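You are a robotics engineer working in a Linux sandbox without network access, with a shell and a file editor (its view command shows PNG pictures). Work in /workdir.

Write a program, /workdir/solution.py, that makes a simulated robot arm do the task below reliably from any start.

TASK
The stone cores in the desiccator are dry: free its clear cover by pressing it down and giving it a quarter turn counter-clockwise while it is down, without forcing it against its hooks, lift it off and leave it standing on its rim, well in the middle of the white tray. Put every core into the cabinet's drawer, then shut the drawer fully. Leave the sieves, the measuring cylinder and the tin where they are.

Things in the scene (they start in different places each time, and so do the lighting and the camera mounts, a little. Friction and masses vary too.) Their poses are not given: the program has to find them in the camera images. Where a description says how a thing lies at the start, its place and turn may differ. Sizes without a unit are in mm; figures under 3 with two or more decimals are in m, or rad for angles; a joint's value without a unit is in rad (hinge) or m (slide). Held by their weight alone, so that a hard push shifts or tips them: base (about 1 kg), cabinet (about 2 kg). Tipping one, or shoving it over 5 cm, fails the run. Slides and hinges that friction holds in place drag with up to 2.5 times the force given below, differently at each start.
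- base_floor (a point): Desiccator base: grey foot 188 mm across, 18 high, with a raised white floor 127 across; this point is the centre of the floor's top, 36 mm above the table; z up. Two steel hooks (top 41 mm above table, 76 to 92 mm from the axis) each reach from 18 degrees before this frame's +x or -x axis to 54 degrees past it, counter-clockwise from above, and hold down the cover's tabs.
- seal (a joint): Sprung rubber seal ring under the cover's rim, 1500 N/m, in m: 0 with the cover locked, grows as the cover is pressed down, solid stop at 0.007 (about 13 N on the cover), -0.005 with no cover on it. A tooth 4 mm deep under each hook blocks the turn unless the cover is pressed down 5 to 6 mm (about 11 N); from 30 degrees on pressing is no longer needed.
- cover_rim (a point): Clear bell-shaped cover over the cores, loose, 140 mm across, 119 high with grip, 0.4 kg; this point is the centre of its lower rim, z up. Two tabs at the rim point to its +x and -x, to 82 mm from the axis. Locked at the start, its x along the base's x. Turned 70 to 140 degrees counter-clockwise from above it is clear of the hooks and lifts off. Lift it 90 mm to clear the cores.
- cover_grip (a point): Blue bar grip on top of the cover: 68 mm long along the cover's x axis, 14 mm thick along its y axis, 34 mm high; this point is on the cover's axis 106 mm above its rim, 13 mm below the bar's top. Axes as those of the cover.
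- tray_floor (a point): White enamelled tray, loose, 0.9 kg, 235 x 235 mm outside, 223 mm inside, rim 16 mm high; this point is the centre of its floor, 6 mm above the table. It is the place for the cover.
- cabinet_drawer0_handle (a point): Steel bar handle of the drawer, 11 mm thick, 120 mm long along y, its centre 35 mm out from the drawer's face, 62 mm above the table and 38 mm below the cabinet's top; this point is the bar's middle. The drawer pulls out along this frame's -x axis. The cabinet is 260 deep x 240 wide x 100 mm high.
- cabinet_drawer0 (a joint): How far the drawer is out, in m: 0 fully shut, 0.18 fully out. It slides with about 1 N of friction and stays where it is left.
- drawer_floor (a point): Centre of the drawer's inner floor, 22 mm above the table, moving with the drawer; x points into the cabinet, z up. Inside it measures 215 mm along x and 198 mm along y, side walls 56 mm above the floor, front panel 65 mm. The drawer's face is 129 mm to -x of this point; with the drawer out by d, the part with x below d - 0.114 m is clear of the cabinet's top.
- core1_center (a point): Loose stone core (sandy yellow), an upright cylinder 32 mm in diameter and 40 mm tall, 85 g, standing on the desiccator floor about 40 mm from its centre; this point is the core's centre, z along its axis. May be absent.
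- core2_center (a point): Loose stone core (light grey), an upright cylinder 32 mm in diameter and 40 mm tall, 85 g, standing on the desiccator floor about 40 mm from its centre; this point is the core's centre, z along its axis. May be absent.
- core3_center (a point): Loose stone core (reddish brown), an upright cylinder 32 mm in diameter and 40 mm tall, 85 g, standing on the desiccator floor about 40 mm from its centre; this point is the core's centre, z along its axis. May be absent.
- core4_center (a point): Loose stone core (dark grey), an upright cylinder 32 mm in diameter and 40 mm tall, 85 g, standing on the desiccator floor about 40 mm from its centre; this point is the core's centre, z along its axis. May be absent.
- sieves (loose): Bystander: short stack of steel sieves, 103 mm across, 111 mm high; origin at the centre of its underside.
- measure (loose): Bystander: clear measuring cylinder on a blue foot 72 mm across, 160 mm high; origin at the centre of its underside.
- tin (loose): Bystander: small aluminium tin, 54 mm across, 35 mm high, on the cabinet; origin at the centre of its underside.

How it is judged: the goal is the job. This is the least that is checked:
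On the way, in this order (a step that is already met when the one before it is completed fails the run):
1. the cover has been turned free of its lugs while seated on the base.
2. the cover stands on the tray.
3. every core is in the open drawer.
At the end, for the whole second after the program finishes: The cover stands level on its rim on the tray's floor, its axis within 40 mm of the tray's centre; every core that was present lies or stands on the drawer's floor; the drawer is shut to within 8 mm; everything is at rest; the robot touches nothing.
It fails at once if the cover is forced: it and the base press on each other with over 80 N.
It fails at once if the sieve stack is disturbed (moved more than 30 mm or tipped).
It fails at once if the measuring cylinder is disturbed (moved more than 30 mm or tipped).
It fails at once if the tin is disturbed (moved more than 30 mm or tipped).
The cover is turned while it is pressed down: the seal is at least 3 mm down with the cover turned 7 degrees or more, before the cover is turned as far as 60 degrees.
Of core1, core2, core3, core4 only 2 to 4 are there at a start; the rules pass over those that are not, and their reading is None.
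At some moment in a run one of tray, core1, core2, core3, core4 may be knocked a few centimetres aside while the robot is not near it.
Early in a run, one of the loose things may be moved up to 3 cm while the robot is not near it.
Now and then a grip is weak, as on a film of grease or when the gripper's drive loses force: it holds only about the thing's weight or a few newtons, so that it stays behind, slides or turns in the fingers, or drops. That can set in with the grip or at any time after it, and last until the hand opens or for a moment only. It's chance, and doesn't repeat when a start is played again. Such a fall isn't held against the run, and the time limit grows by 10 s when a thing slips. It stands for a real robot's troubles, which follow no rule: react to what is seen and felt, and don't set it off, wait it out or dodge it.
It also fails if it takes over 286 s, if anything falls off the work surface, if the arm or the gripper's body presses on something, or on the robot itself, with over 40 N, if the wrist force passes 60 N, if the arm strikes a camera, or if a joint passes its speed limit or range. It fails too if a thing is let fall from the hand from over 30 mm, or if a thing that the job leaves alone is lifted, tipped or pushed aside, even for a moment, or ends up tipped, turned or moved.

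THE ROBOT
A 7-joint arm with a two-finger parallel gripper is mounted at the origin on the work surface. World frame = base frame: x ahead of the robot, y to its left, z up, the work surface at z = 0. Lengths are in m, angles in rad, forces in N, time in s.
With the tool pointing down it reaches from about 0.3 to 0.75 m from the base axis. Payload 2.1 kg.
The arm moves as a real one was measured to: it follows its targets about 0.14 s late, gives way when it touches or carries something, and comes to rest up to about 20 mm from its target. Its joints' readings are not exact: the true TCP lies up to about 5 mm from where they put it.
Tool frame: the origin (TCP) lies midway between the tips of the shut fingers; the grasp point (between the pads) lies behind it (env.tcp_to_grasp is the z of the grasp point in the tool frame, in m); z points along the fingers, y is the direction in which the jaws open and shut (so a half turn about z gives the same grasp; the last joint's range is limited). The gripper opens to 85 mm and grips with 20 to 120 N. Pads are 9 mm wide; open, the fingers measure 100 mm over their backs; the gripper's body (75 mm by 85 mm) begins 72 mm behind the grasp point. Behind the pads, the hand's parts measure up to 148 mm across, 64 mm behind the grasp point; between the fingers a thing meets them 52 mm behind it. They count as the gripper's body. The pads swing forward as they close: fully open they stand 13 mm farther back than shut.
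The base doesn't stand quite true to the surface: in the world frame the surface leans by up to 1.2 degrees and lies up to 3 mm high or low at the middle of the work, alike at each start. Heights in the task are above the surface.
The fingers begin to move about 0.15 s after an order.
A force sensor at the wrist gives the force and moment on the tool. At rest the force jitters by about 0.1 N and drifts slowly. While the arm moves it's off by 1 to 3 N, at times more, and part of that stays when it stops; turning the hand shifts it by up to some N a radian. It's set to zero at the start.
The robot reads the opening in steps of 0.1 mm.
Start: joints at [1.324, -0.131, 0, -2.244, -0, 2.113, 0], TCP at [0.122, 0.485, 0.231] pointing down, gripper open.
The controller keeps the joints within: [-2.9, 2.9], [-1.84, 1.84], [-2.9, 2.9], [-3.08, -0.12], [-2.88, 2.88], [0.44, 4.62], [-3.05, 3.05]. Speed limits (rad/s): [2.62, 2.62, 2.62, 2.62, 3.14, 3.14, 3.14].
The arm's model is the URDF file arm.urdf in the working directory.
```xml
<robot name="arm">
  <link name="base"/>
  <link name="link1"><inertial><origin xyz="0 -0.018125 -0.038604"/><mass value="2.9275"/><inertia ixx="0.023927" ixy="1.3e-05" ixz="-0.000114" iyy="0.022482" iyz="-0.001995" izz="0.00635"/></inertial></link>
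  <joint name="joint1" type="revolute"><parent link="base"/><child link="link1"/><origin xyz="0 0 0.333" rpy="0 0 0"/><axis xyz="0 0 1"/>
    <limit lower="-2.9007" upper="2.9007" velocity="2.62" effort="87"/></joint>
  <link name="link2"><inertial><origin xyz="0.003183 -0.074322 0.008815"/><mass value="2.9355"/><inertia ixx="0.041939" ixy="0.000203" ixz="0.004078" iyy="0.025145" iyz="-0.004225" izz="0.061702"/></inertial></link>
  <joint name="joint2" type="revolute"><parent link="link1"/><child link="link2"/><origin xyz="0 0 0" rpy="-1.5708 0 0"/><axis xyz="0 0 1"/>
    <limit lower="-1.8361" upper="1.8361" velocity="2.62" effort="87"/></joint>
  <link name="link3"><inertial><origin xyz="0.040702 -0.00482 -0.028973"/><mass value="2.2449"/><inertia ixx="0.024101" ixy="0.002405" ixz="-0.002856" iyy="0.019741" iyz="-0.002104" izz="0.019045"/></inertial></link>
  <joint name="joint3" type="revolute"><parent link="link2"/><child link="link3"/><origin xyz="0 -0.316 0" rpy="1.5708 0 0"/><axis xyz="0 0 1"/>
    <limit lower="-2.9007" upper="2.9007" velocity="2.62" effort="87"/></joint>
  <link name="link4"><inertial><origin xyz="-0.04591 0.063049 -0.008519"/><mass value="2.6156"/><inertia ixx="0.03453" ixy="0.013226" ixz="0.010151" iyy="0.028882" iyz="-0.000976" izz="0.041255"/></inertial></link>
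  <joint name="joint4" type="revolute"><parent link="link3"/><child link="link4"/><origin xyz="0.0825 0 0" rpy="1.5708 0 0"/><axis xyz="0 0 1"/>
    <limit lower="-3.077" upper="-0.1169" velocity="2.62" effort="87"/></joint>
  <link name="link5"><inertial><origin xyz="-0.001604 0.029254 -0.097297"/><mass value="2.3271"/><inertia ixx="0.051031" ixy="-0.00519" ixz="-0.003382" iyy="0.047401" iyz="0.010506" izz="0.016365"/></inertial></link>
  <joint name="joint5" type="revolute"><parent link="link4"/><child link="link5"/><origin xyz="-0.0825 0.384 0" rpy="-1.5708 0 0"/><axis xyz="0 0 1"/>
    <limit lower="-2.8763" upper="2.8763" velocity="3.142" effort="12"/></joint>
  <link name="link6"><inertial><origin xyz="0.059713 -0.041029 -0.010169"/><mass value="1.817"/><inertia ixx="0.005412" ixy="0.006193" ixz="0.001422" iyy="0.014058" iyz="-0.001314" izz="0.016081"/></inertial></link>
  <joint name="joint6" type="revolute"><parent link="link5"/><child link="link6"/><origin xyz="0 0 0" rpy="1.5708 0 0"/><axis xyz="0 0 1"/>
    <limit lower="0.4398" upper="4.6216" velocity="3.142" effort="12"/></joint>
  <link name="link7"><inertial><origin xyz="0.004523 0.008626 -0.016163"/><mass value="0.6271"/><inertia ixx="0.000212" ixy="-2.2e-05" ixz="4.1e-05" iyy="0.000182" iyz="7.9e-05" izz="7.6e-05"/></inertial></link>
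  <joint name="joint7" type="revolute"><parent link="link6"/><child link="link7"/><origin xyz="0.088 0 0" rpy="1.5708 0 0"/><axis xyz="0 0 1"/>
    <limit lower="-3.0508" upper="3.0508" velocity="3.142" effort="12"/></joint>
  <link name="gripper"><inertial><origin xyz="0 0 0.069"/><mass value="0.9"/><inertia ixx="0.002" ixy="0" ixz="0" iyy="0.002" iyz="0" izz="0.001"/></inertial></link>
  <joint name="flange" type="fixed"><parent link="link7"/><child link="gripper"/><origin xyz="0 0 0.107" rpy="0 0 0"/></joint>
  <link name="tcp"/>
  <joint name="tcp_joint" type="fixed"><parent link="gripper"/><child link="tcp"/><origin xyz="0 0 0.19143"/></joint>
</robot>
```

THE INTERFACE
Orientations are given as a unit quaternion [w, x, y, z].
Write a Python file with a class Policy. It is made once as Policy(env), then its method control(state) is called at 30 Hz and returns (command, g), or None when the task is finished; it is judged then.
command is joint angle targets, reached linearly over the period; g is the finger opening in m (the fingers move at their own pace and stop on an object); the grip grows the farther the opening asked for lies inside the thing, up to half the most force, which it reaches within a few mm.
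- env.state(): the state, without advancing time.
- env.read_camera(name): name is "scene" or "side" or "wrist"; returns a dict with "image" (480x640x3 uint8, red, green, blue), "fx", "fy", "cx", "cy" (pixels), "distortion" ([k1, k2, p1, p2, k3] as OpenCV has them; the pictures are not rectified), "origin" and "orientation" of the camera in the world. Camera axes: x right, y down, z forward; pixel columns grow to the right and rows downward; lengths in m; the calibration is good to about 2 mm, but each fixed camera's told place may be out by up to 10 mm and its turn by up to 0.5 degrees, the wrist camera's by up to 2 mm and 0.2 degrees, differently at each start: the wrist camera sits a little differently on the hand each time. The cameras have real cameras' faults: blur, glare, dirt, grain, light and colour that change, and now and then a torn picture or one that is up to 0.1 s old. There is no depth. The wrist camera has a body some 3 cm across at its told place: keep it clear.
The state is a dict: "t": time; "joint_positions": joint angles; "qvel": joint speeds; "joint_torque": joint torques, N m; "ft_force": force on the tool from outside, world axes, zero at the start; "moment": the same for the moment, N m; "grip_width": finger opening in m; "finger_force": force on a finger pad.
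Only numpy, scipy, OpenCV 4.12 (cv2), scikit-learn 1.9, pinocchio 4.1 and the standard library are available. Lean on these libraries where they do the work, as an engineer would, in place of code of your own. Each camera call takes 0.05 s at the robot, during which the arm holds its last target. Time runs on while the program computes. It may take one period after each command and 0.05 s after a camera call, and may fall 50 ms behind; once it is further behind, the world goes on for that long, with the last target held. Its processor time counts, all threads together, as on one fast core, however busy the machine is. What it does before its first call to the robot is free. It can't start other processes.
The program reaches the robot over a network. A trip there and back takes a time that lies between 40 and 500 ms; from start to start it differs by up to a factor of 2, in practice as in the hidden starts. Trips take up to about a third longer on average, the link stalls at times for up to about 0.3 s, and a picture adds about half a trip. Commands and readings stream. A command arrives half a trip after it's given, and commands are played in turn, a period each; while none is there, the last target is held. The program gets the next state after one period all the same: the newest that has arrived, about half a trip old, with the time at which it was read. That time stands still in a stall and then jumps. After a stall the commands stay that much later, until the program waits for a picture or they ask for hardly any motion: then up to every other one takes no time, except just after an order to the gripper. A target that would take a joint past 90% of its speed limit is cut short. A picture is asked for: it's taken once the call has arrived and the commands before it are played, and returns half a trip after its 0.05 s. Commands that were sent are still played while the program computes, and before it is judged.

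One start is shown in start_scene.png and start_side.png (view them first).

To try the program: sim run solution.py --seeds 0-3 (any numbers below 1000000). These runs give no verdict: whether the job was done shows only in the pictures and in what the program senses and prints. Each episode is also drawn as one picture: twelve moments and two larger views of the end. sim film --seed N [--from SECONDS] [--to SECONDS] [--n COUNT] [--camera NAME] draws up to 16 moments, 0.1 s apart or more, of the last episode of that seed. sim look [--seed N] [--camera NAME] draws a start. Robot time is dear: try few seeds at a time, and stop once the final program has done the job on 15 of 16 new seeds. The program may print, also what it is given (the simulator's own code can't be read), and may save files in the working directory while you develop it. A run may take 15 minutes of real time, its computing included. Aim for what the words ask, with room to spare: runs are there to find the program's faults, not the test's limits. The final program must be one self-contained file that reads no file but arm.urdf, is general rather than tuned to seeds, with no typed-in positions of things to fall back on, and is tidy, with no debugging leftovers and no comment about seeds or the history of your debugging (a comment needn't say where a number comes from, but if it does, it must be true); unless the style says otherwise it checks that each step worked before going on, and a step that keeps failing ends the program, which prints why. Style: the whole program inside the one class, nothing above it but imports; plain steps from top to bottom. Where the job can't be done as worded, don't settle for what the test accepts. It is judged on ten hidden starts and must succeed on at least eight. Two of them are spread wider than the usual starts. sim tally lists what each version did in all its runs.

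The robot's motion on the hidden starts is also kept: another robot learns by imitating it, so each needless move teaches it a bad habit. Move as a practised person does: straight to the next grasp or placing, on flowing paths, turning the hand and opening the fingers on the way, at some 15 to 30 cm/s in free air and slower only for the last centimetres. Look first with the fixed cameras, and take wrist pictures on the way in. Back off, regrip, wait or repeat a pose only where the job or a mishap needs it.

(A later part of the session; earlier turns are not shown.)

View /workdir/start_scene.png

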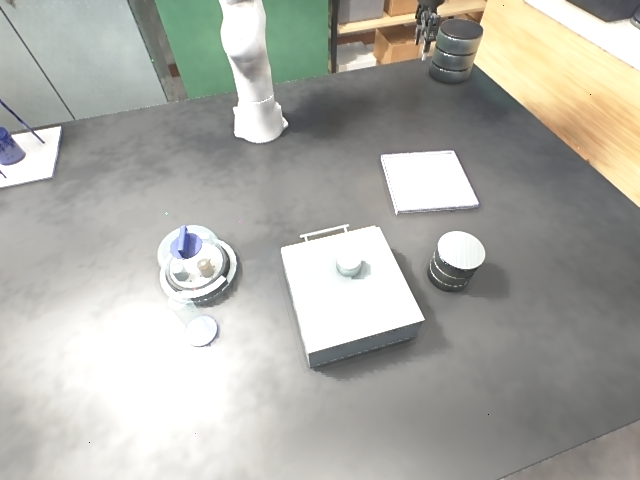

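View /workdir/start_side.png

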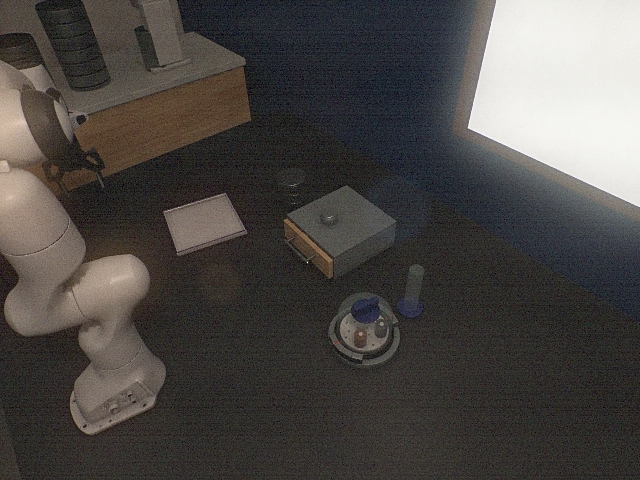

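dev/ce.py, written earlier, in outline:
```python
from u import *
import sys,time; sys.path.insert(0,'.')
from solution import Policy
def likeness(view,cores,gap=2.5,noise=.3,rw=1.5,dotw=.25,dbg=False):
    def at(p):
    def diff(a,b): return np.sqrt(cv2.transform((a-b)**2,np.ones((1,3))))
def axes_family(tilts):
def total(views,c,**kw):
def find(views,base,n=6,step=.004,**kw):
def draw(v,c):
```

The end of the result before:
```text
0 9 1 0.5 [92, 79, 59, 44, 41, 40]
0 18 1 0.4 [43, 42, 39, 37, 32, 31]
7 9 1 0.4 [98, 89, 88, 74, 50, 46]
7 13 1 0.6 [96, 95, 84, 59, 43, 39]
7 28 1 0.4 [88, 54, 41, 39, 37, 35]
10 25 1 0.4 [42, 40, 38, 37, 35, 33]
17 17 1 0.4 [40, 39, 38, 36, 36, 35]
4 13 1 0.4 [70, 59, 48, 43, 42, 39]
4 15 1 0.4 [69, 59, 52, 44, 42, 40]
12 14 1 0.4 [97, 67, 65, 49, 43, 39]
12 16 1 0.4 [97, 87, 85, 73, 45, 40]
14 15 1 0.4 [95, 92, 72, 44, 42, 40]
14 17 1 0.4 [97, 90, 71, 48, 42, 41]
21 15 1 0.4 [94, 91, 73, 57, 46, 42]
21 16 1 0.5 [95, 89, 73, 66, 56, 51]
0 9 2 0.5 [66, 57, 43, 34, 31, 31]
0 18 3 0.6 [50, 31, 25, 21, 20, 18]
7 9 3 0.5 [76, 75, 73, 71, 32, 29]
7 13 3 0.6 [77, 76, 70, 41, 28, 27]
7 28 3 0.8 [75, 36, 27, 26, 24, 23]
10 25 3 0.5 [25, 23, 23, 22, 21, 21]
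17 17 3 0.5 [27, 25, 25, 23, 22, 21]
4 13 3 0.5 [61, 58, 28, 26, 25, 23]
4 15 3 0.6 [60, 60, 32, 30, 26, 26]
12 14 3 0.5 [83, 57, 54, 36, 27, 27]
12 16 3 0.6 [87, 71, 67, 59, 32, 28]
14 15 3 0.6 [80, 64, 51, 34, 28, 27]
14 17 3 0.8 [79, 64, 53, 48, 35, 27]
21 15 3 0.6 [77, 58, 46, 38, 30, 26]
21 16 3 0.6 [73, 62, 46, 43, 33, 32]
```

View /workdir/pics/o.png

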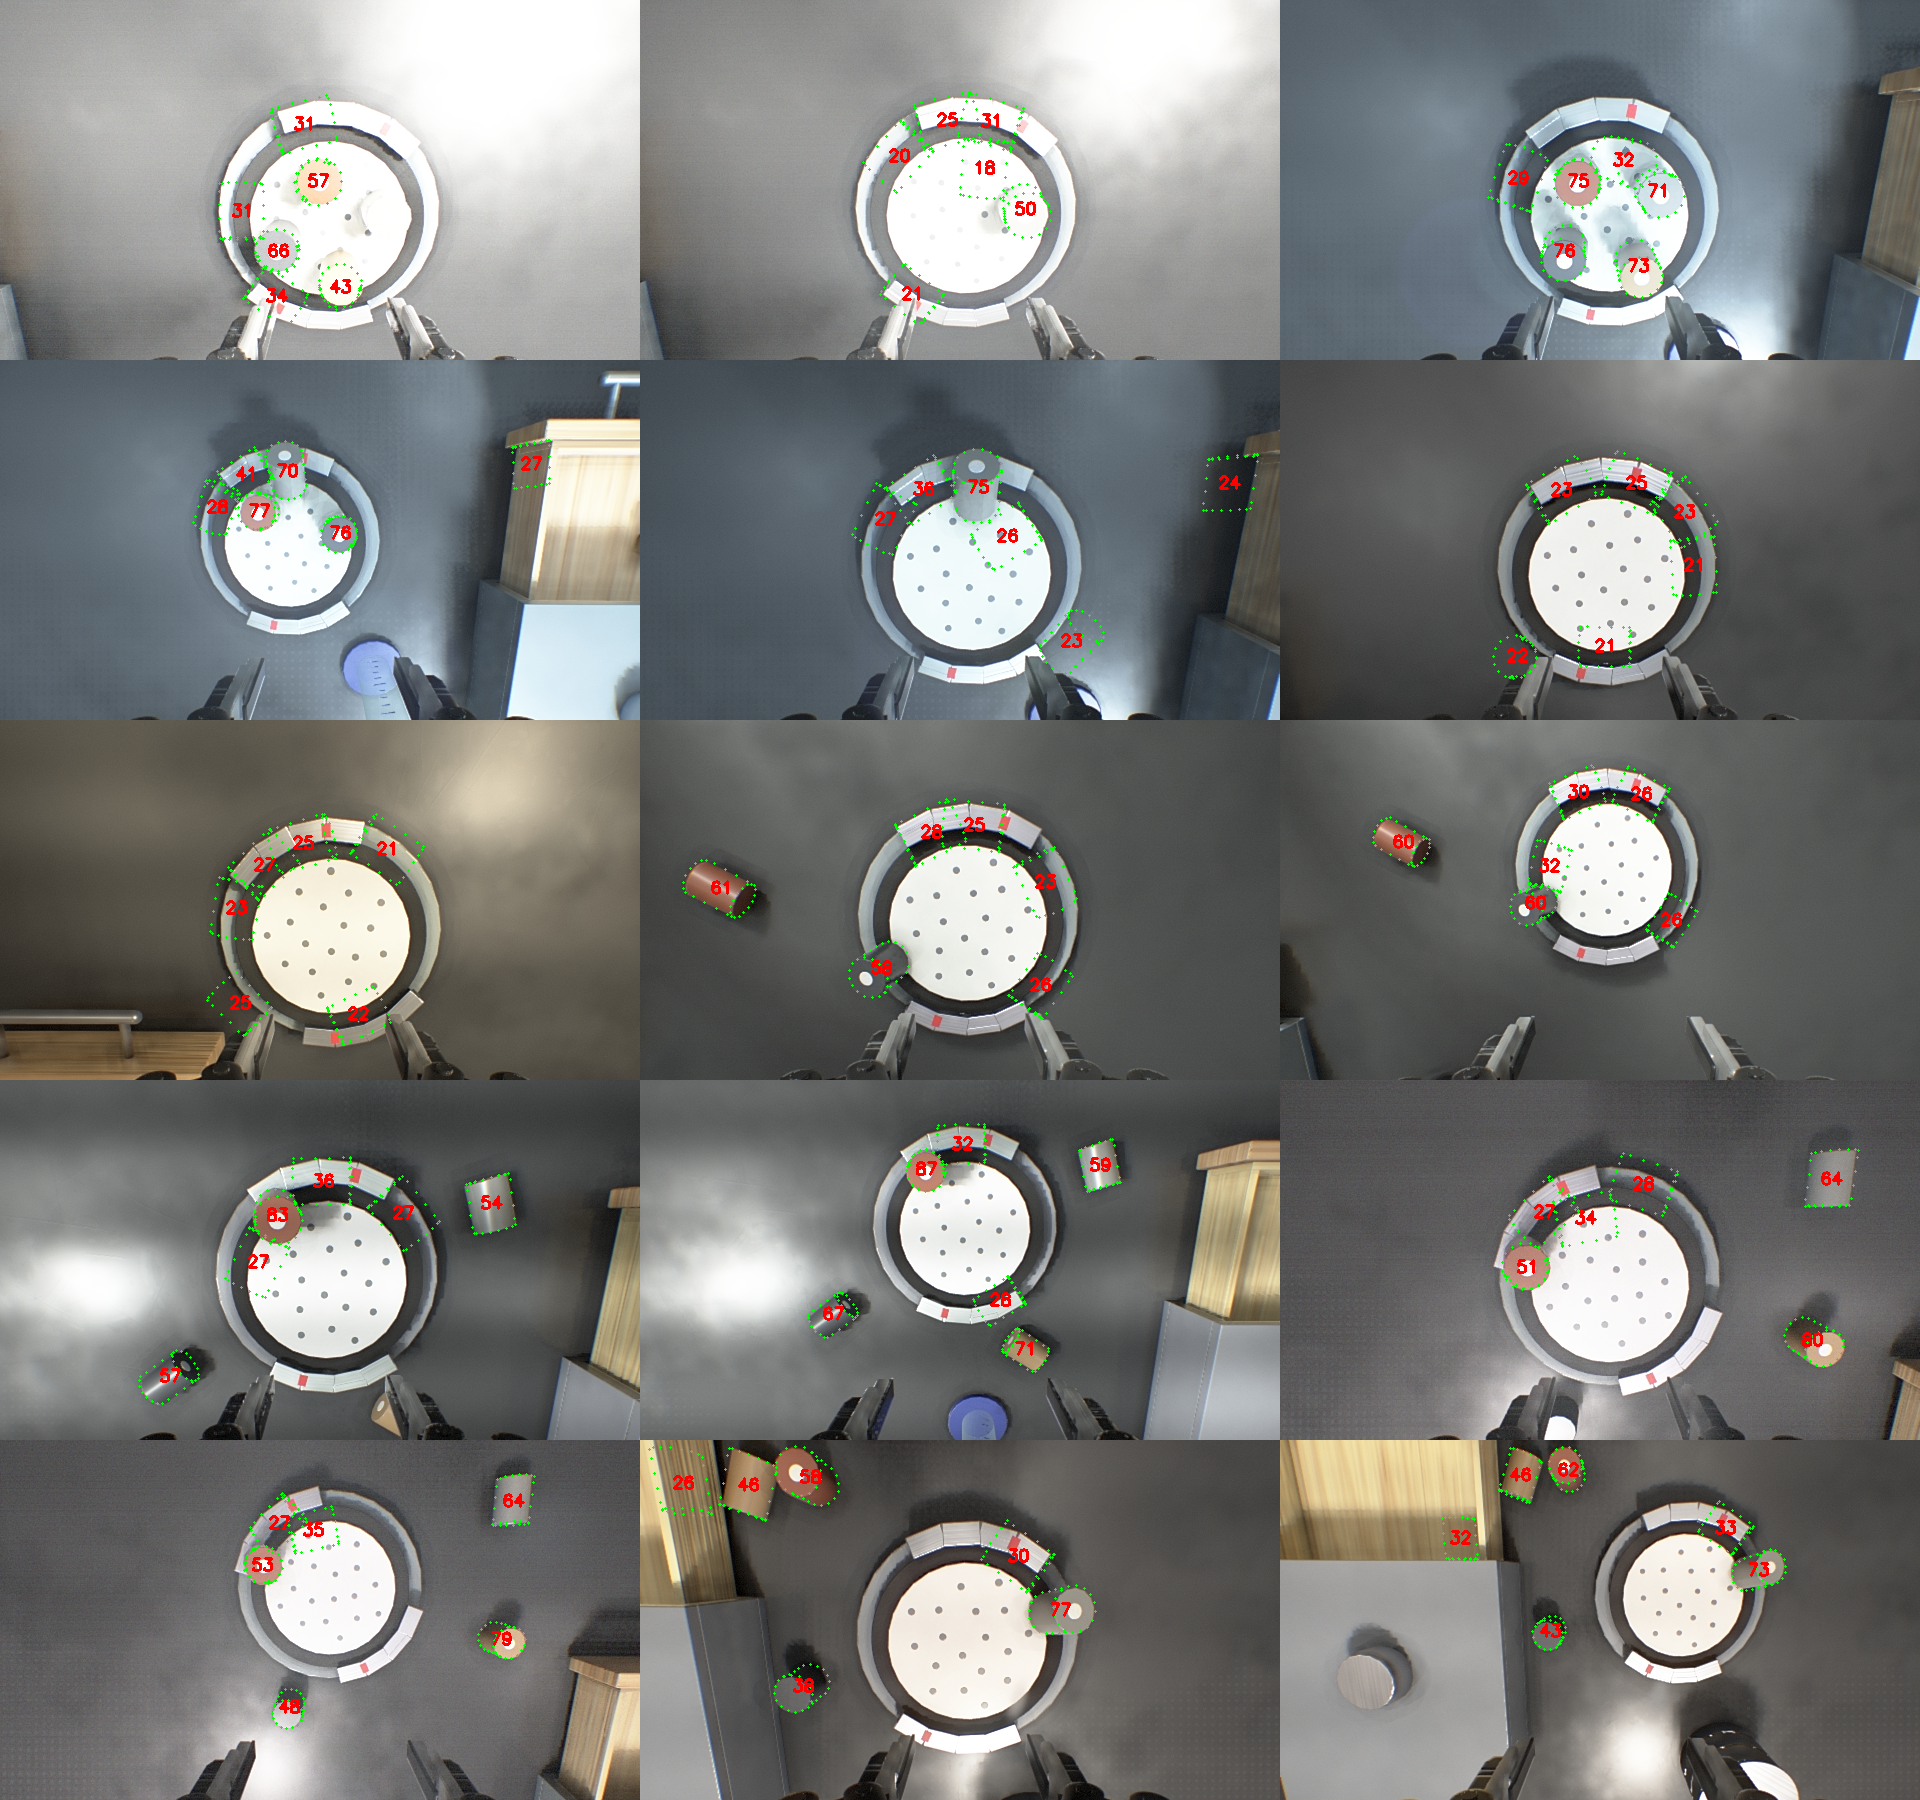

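```bash
cd /workdir && for kw in "rw=2.5" "rw=2.5,noise=.2" "rw=2.5,gap=2" "rw=4,noise=.2,gap=2.5"; do echo $kw; python dev/ce.py 0.5 $kw | cut -d' ' -f1,2,5- | paste -sd' ' | fold -w 220; done; cat > dev/cf.py <<'E'
from ce import *
def standing(views,base,R=.05,**kw):
    g=np.mgrid[-R:R:.0015,-R:R:.0015].reshape(2,-1).T;g=g[np.hypot(*g.T)<R]
    H=np.c_[g+base[:2],np.tile([.056,0,0,1],(len(g),1))]
    S=np.array([total([(v,1)],H,**kw) for v,w in views]);w=np.array([w for v,w in views]);s=w@S/w.sum();out=[]
    for _ in range(5):
        k=s.argmax();out.append((s[k],H[k],S[:,k]));s=s*(np.linalg.norm(H[:,:2]-H[k,:2],axis=1)>.031)
    return out
def show(o,b): return ' | '.join('%d %s r%d a%d'%(100*x[0],(100*x[2]).astype(int),1e3*np.hypot(*(x[1]-np.r_[b,0,0])[:2]),np.degrees(np.arctan2(*(x[1]-np.r_[b,0,0])[1::-1]))) for x in o)
if __name__=='__main__':
  kw=dict(rw=2.5,noise=.2)
  for s in range(24):
    d=load(s)
    views=[P.prepare(dict(d[k][0])) for k in('scene','side')]
    b,sc=P.search(views,P.desiccator_shape,np.array([.5,0,0,0]),(.36,.66),.006)
    q=[align(v,b) for v in views]
    print(s,np.round(q,2),show(standing([(v,1) for v in views],b,**kw),b))
  for s in(0,7,10,17,4,12,14,21):
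    log,pics=pickle.load(open(f'data/col/run_{s}.pkl','rb'))
    for I in((0,1,2),(2,),(3,4),(7,8),(6,7) if s in(4,12,14,21) else (7,8,9),):
        views=[P.prepare(pics[i]) for i in I];b=pics[3]['ctx']['base'];q=[align(v,b) for v in views]
        print(s,I,np.round(q,2),show(standing([(v,1) for v in views],b,**kw),b))
E
python dev/cf.py
```

```text
rw=2.5
0 9 [63, 48, 41, 29, 28, 28] 0 18 [41, 23, 20, 20, 17, 16] 7 9 [70, 69, 65, 63, 27, 22] 7 13 [70, 68, 59, 34, 24, 22] 7 28 [67, 32, 23, 23, 21, 20] 10 25 [24, 20, 19, 19, 18, 17] 17 17 [22, 21, 19, 19, 18, 18] 4 13 [52, 
51, 20, 20, 19, 19] 4 15 [51, 50, 26, 23, 19, 19] 12 14 [80, 46, 28, 25, 23, 23] 12 16 [81, 64, 62, 54, 26, 23] 14 15 [71, 59, 48, 28, 24, 22] 14 17 [70, 59, 51, 38, 30, 23] 21 15 [69, 49, 42, 32, 21, 20] 21 16 [65, 55, 
42, 39, 29, 23]
rw=2.5,noise=.2
0 9 [66, 51, 46, 31, 31, 30] 0 18 [52, 24, 23, 22, 19, 17] 7 9 [73, 71, 70, 67, 26, 26] 7 13 [73, 70, 67, 35, 25, 24] 7 28 [71, 33, 26, 26, 24, 21] 10 25 [23, 21, 21, 20, 19, 19] 17 17 [21, 20, 20, 20, 19, 19] 4 13 [55, 
52, 22, 22, 21, 21] 4 15 [54, 53, 29, 25, 22, 21] 12 14 [79, 48, 30, 25, 25, 25] 12 16 [84, 67, 66, 56, 27, 25] 14 15 [74, 62, 49, 29, 27, 23] 14 17 [73, 62, 51, 41, 28, 25] 21 15 [73, 52, 43, 35, 21, 21] 21 16 [71, 57, 
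43, 41, 31, 23]
rw=2.5,gap=2
0 9 [62, 46, 38, 27, 26, 25] 0 18 [41, 22, 18, 17, 15, 15] 7 9 [67, 66, 62, 62, 22, 21] 7 13 [65, 62, 57, 30, 23, 20] 7 28 [63, 28, 24, 19, 19, 19] 10 25 [19, 18, 17, 17, 16, 15] 17 17 [18, 17, 17, 17, 17, 16] 4 13 [48, 
46, 19, 19, 18, 18] 4 15 [47, 45, 25, 20, 18, 18] 12 14 [74, 43, 22, 22, 20, 20] 12 16 [73, 60, 56, 52, 22, 22] 14 15 [66, 57, 47, 23, 22, 20] 14 17 [64, 55, 50, 33, 25, 21] 21 15 [66, 44, 41, 29, 19, 17] 21 16 [63, 52, 
40, 35, 25, 19]
rw=4,noise=.2,gap=2.5
0 9 [62, 41, 41, 28, 28, 28] 0 18 [44, 22, 20, 17, 17, 16] 7 9 [65, 65, 60, 57, 22, 21] 7 13 [62, 61, 57, 27, 22, 22] 7 28 [62, 29, 26, 21, 20, 19] 10 25 [20, 18, 18, 17, 17, 17] 17 17 [18, 18, 17, 17, 17, 16] 4 13 [46, 
40, 19, 19, 18, 17] 4 15 [45, 41, 21, 20, 18, 18] 12 14 [71, 38, 22, 22, 21, 20] 12 16 [72, 59, 57, 51, 23, 20] 14 15 [63, 56, 46, 22, 21, 21] 14 17 [61, 55, 50, 29, 21, 19] 21 15 [65, 43, 40, 27, 19, 18] 21 16 [62, 51, 
40, 36, 27, 20]
0 [0.27 0.29] 47 [54 40] r37 a-76 | 34 [12 57] r38 a-179 | 18 [22 14] r6 a-51 | 15 [11 19] r49 a-117 | 14 [16 12] r40 a11
1 [0.5 0.5] 36 [14 58] r41 a168 | 32 [59  5] r42 a-10 | 31 [50 13] r36 a74 | 19 [22 15] r49 a-142 | 18 [27  9] r46 a-52
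2 [0.43 0.36] 34 [37 32] r38 a-79 | 29 [43 16] r39 a14 | 19 [15 23] r5 a-41 | 16 [23  9] r43 a-34 | 13 [ 3 22] r43 a100
3 [0.5  0.45] 33 [54 12] r41 a52 | 31 [53  9] r41 a-41 | 30 [ 2 58] r39 a-128 | 23 [ 2 44] r39 a140 | 12 [ 8 16] r48 a-179
4 [0.45 0.27] 39 [38 41] r36 a-74 | 22 [10 35] r37 a-167 | 17 [ 8 26] r7 a-135 | 12 [13 10] r49 a-33 | 11 [20  2] r29 a32
5 [0.4  0.49] 48 [36 59] r37 a-64 | 25 [ 1 48] r39 a-144 | 17 [15 18] r47 a75 | 12 [ 2 21] r49 a170 | 12 [ 5 18] r40 a18
6 [0.4  0.37] 43 [53 33] r37 a-50 | 17 [24 10] r46 a-107 | 16 [ 7 24] r43 a131 | 15 [26  4] r40 a43 | 8 [7 8] r11 a143
7 [0.48 0.41] 48 [50 47] r40 a-64 | 40 [54 27] r44 a120 | 33 [63  4] r42 a24 | 33 [ 7 58] r38 a-154 | 13 [24  2] r49 a81
8 [0.35 0.39] 46 [48 45] r37 a-19 | 41 [32 50] r39 a-117 | 29 [ 1 58] r41 a157 | 15 [28  1] r42 a65 | 11 [ 8 14] r7 a-58
9 [0.44 0.52] 36 [55 16] r39 a63 | 34 [63  5] r38 a-33 | 33 [ 8 58] r36 a-114 | 22 [ 3 41] r41 a150 | 19 [23 15] r36 a15
10 [0.38 0.36] 36 [34 38] r42 a-69 | 32 [19 46] r41 a-160 | 22 [11 33] r49 a-113 | 12 [20  4] r12 a-99 | 9 [11  6] r49 a-29
11 [0.51 0.36] 42 [51 34] r36 a-81 | 20 [ 2 38] r40 a-166 | 13 [18  9] r17 a-22 | 12 [11 12] r48 a-32 | 9 [12  6] r32 a50
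12 [0.45 0.5 ] 54 [50 58] r36 a-66 | 29 [46 12] r40 a16 | 29 [ 5 52] r36 a-157 | 16 [18 14] r49 a67 | 15 [27  3] r43 a106
13 [0.44 0.52] 26 [50  1] r43 a113 | 25 [49  1] r38 a35 | 15 [18 13] r47 a-49 | 11 [13  8] r48 a-95 | 10 [ 2 18] r33 a-163
14 [0.43 0.47] 38 [63 14] r41 a73 | 34 [61  6] r33 a-21 | 32 [ 3 62] r39 a156 | 29 [ 2 55] r43 a-110 | 9 [13  5] r49 a-152
15 [0.47 0.33] 56 [52 61] r40 a-75 | 34 [61  7] r37 a17 | 25 [ 6 44] r38 a-168 | 10 [11  9] r49 a-35 | 8 [10  7] r6 a-145
16 [0.48 0.55] 62 [59 65] r42 a-58 | 37 [ 5 70] r38 a-151 | 21 [41  2] r36 a36 | 12 [ 5 20] r45 a144 | 11 [11 11] r46 a79
17 [0.42 0.39] 19 [32  6] r38 a32 | 13 [ 5 22] r48 a-61 | 13 [ 9 18] r45 a-102 | 11 [14  8] r48 a-22 | 10 [ 1 20] r5 a-158
18 [0.45 0.37] 42 [26 58] r41 a-71 | 28 [55  2] r42 a100 | 24 [ 2 46] r40 a-166 | 23 [42  4] r41 a14 | 12 [ 5 18] r49 a-127
19 [0.38 0.54] 48 [36 60] r41 a-73 | 29 [ 4 54] r39 a-163 | 23 [44  3] r41 a14 | 23 [36 10] r45 a109 | 13 [ 3 23] r44 a60
20 [0.43 0.59] 42 [32 53] r41 a137 | 39 [ 2 76] r38 a-131 | 33 [41 25] r41 a-50 | 23 [43  3] r36 a49 | 9 [9 8] r12 a106
21 [0.48 0.31] 44 [38 50] r35 a-71 | 31 [55  6] r42 a24 | 28 [ 6 50] r33 a-171 | 15 [ 1 29] r4 a-119 | 14 [ 8 20] r45 a-120
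22 [0.58 0.49] 40 [ 7 73] r38 a-127 | 32 [ 3 61] r38 a150 | 20 [18 23] r46 a-52 | 15 [ 0 30] r41 a75 | 13 [16 10] r49 a-167
23 [0.47 0.36] 56 [63 49] r37 a-67 | 33 [61  5] r41 a20 | 23 [ 3 42] r39 a-172 | 12 [ 3 21] r1 a-26 | 11 [11 11] r34 a-119
0 (0, 1, 2) [0.27 0.29 0.4 ] 36 [54 40 15] r37 a-76 | 23 [12 57  1] r38 a-179 | 14 [20 14  8] r6 a-32 | 12 [11 19  7] r49 a-117 | 11 [17  8  9] r46 a-34
0 (2,) [0.4] 21 [21] r30 a-96 | 18 [18] r48 a78 | 16 [16] r46 a-145 | 16 [16] r22 a45 | 12 [12] r42 a-23
0 (3, 4) [0.32 0.35] 27 [ 4 51] r41 a-67 | 19 [35  4] r43 a23 | 18 [24 12] r11 a61 | 14 [17 11] r49 a-117 | 10 [11  9] r43 a140
0 (7, 8) [0.36 0.11] 22 [43  1] r38 a-65 | 20 [36  4] r41 a20 | 19 [29 10] r49 a111 | 11 [16  6] r10 a157 | 11 [17  4] r39 a-172
0 (7, 8, 9) [0.36 0.11 0.73] 38 [38  1 74] r39 a-66 | 30 [33  5 52] r40 a18 | 24 [ 7  5 61] r34 a-164 | 18 [21  7 25] r45 a109 | 14 [11  5 26] r46 a-109
7 (0, 1, 2) [0.48 0.41 0.63] 39 [54 27 37] r44 a120 | 33 [50 47  3] r40 a-64 | 31 [ 6 25 62] r43 a-154 | 23 [62  4  4] r40 a25 | 11 [24  2  8] r49 a81
7 (2,) [0.63] 62 [62] r43 a-154 | 42 [42] r46 a115 | 23 [23] r11 a116 | 19 [19] r39 a-9 | 16 [16] r22 a-110
7 (3, 4) [0.5  0.44] 54 [50 58] r43 a-147 | 44 [ 7 81] r43 a-59 | 24 [44  4] r30 a102 | 19 [36  2] r46 a160 | 18 [27 10] r48 a-104
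7 (7, 8) [0.62 0.6 ] 68 [81 54] r42 a122 | 63 [76 50] r40 a-59 | 58 [80 35] r42 a28 | 45 [54 35] r41 a-148 | 16 [30  2] r45 a81
7 (7, 8, 9) [0.62 0.6  0.73] 69 [76 50 80] r40 a-59 | 66 [77 50 71] r41 a121 | 65 [80 35 79] r42 a28 | 62 [52 37 97] r39 a-147 | 13 [ 8  7 23] r49 a171
10 (0, 1, 2) [0.38 0.36 0.65] 35 [20 31 53] r43 a-159 | 26 [34 38  4] r42 a-69 | 16 [11 33  3] r49 a-113 | 12 [20  4 12] r12 a-99 | 10 [ 5  5 19] r46 a98
10 (2,) [0.65] 59 [59] r44 a-157 | 23 [23] r28 a-103 | 23 [23] r48 a79 | 18 [18] r49 a151 | 17 [17] r29 a40
10 (3, 4) [0.51 0.39] 59 [57 61] r45 a-147 | 44 [ 5 83] r44 a-58 | 20 [30  9] r31 a93 | 17 [29  5] r47 a171 | 17 [29  5] r46 a30
10 (7, 8) [0.53 0.27] 28 [54  2] r37 a45 | 27 [33 20] r42 a-149 | 25 [45  4] r41 a-62 | 16 [26  5] r46 a-103 | 15 [24  5] r9 a-147
10 (7, 8, 9) [0.53 0.27 0.78] 49 [33 20 93] r42 a-149 | 48 [44  4 96] r41 a-60 | 47 [52  2 86] r36 a43 | 15 [22  6 18] r8 a-142 | 13 [25  6  9] r45 a-105
17 (0, 1, 2) [0.42 0.39 0.65] 16 [32  6 10] r38 a32 | 15 [ 7 14 25] r48 a-131 | 13 [ 1  7 30] r44 a126 | 11 [ 2  4 27] r10 a127 | 10 [ 1  7 22] r47 a-179
17 (2,) [0.65] 31 [31] r44 a127 | 27 [27] r10 a127 | 25 [25] r48 a-131 | 23 [23] r48 a175 | 20 [20] r40 a3
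17 (3, 4) [0.51 0.44] 27 [29 25] r47 a-85 | 26 [22 30] r47 a-146 | 19 [ 3 35] r35 a29 | 18 [ 2 35] r35 a158 | 13 [25  1] r26 a-35
17 (7, 8) [0.55 0.44] 60 [53 67] r41 a131 | 30 [49 11] r38 a40 | 14 [ 5 24] r49 a-65 | 13 [ 1 24] r6 a158 | 13 [19  6] r48 a-26
17 (7, 8, 9) [0.55 0.44 0.79] 67 [53 67 82] r41 a131 | 50 [49 11 89] r38 a40 | 16 [ 3  8 37] r49 a-170 | 12 [ 5  9 21] r46 a-125 | 10 [ 1 24  5] r6 a158
4 (0, 1, 2) [0.45 0.27 0.67] 30 [44 33 13] r34 a-75 | 24 [12 16 43] r42 a-164 | 18 [ 7 24 21] r6 a-145 | 12 [20  2 14] r29 a32 | 11 [ 1  3 30] r47 a88
4 (2,) [0.67] 43 [43] r42 a-164 | 30 [30] r47 a88 | 24 [24] r26 a49 | 24 [24] r49 a151 | 22 [22] r9 a-176
4 (3, 4) [0.56 0.45] 33 [31 36] r42 a-154 | 23 [ 4 41] r41 a-65 | 19 [17 22] r49 a-109 | 18 [29  7] r31 a90 | 17 [12 23] r12 a175
4 (7, 8) [0.2  0.17] 6 [4 9] r46 a10 | 6 [5 7] r48 a-177 | 6 [5 6] r42 a141 | 5 [5 6] r29 a-111 | 5 [5 5] r49 a85
4 (6, 7) [0.59 0.2 ] 35 [69  2] r34 a-62 | 26 [48  5] r40 a-159 | 10 [18  3] r49 a20 | 9 [16  2] r49 a-101 | 8 [15  2] r8 a172
12 (0, 1, 2) [0.45 0.5  0.64] 39 [50 58 10] r36 a-66 | 24 [20  3 50] r44 a106 | 21 [ 5 52  7] r36 a-157 | 21 [46 12  5] r40 a16 | 13 [18 14  9] r49 a67
12 (2,) [0.64] 50 [50] r44 a106 | 26 [26] r19 a-125 | 25 [25] r39 a163 | 20 [20] r39 a-50 | 18 [18] r32 a9
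12 (3, 4) [0.51 0.45] 22 [24 20] r5 a-95 | 20 [30 10] r38 a27 | 18 [ 5 32] r41 a-62 | 16 [28  5] r39 a-152 | 16 [22 11] r28 a94
12 (7, 8) [0.62 0.01] 42 [82  2] r36 a-149 | 42 [82  2] r34 a-62 | 40 [76  3] r43 a106 | 12 [24  1] r44 a148 | 11 [21  1] r21 a62
12 (6, 7) [0.61 0.62] 76 [71 81] r35 a-63 | 74 [67 82] r36 a-149 | 72 [72 72] r40 a109 | 13 [ 6 20] r20 a56 | 9 [ 5 13] r49 a149
14 (0, 1, 2) [0.43 0.47 0.64] 35 [42 11 53] r44 a75 | 25 [61  6  7] r33 a-21 | 23 [ 3 62  4] r39 a156 | 20 [ 2 55  3] r43 a-110 | 12 [10  5 21] r47 a29
14 (2,) [0.64] 60 [60] r44 a73 | 22 [22] r48 a31 | 21 [21] r25 a-74 | 16 [16] r47 a-28 | 14 [14] r37 a-141
14 (3, 4) [0.49 0.4 ] 63 [66 59] r46 a71 | 32 [ 3 61] r40 a154 | 19 [21 17] r49 a110 | 18 [33  3] r13 a-8 | 18 [28  8] r49 a32
14 (7, 8) [0.63 0.05] 48 [89  7] r35 a-17 | 44 [82  7] r43 a74 | 43 [82  5] r43 a-108 | 41 [70 12] r39 a156 | 17 [25  9] r49 a-148
14 (6, 7) [0.52 0.63] 73 [64 83] r34 a-18 | 73 [63 82] r43 a74 | 67 [55 79] r45 a-110 | 56 [48 64] r38 a160 | 14 [ 3 25] r49 a-148
21 (0, 1, 2) [0.48 0.31 0.58] 32 [38 50  8] r35 a-71 | 22 [55  6  3] r42 a24 | 21 [ 3 21 40] r42 a-164 | 15 [ 4  2 39] r46 a101 | 12 [ 8  5 24] r45 a153
21 (2,) [0.58] 40 [40] r42 a-164 | 39 [39] r46 a101 | 28 [28] r48 a142 | 27 [27] r40 a0 | 21 [21] r22 a67
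21 (3, 4) [0.52 0.43] 40 [33 48] r42 a-154 | 26 [43  9] r32 a90 | 25 [ 8 43] r39 a-63 | 18 [ 4 32] r11 a174 | 16 [ 9 23] r31 a12
21 (7, 8) [0.15 0.17] 16 [26  6] r44 a36 | 14 [12 16] r31 a-46 | 13 [ 4 22] r46 a-113 | 9 [ 3 15] r19 a-164 | 9 [ 4 13] r48 a114
21 (6, 7) [0.57 0.15] 51 [82 20] r42 a36 | 40 [76  4] r41 a116 | 39 [75  3] r34 a-62 | 39 [73  5] r39 a-159 | 15 [29  2] r15 a74
```

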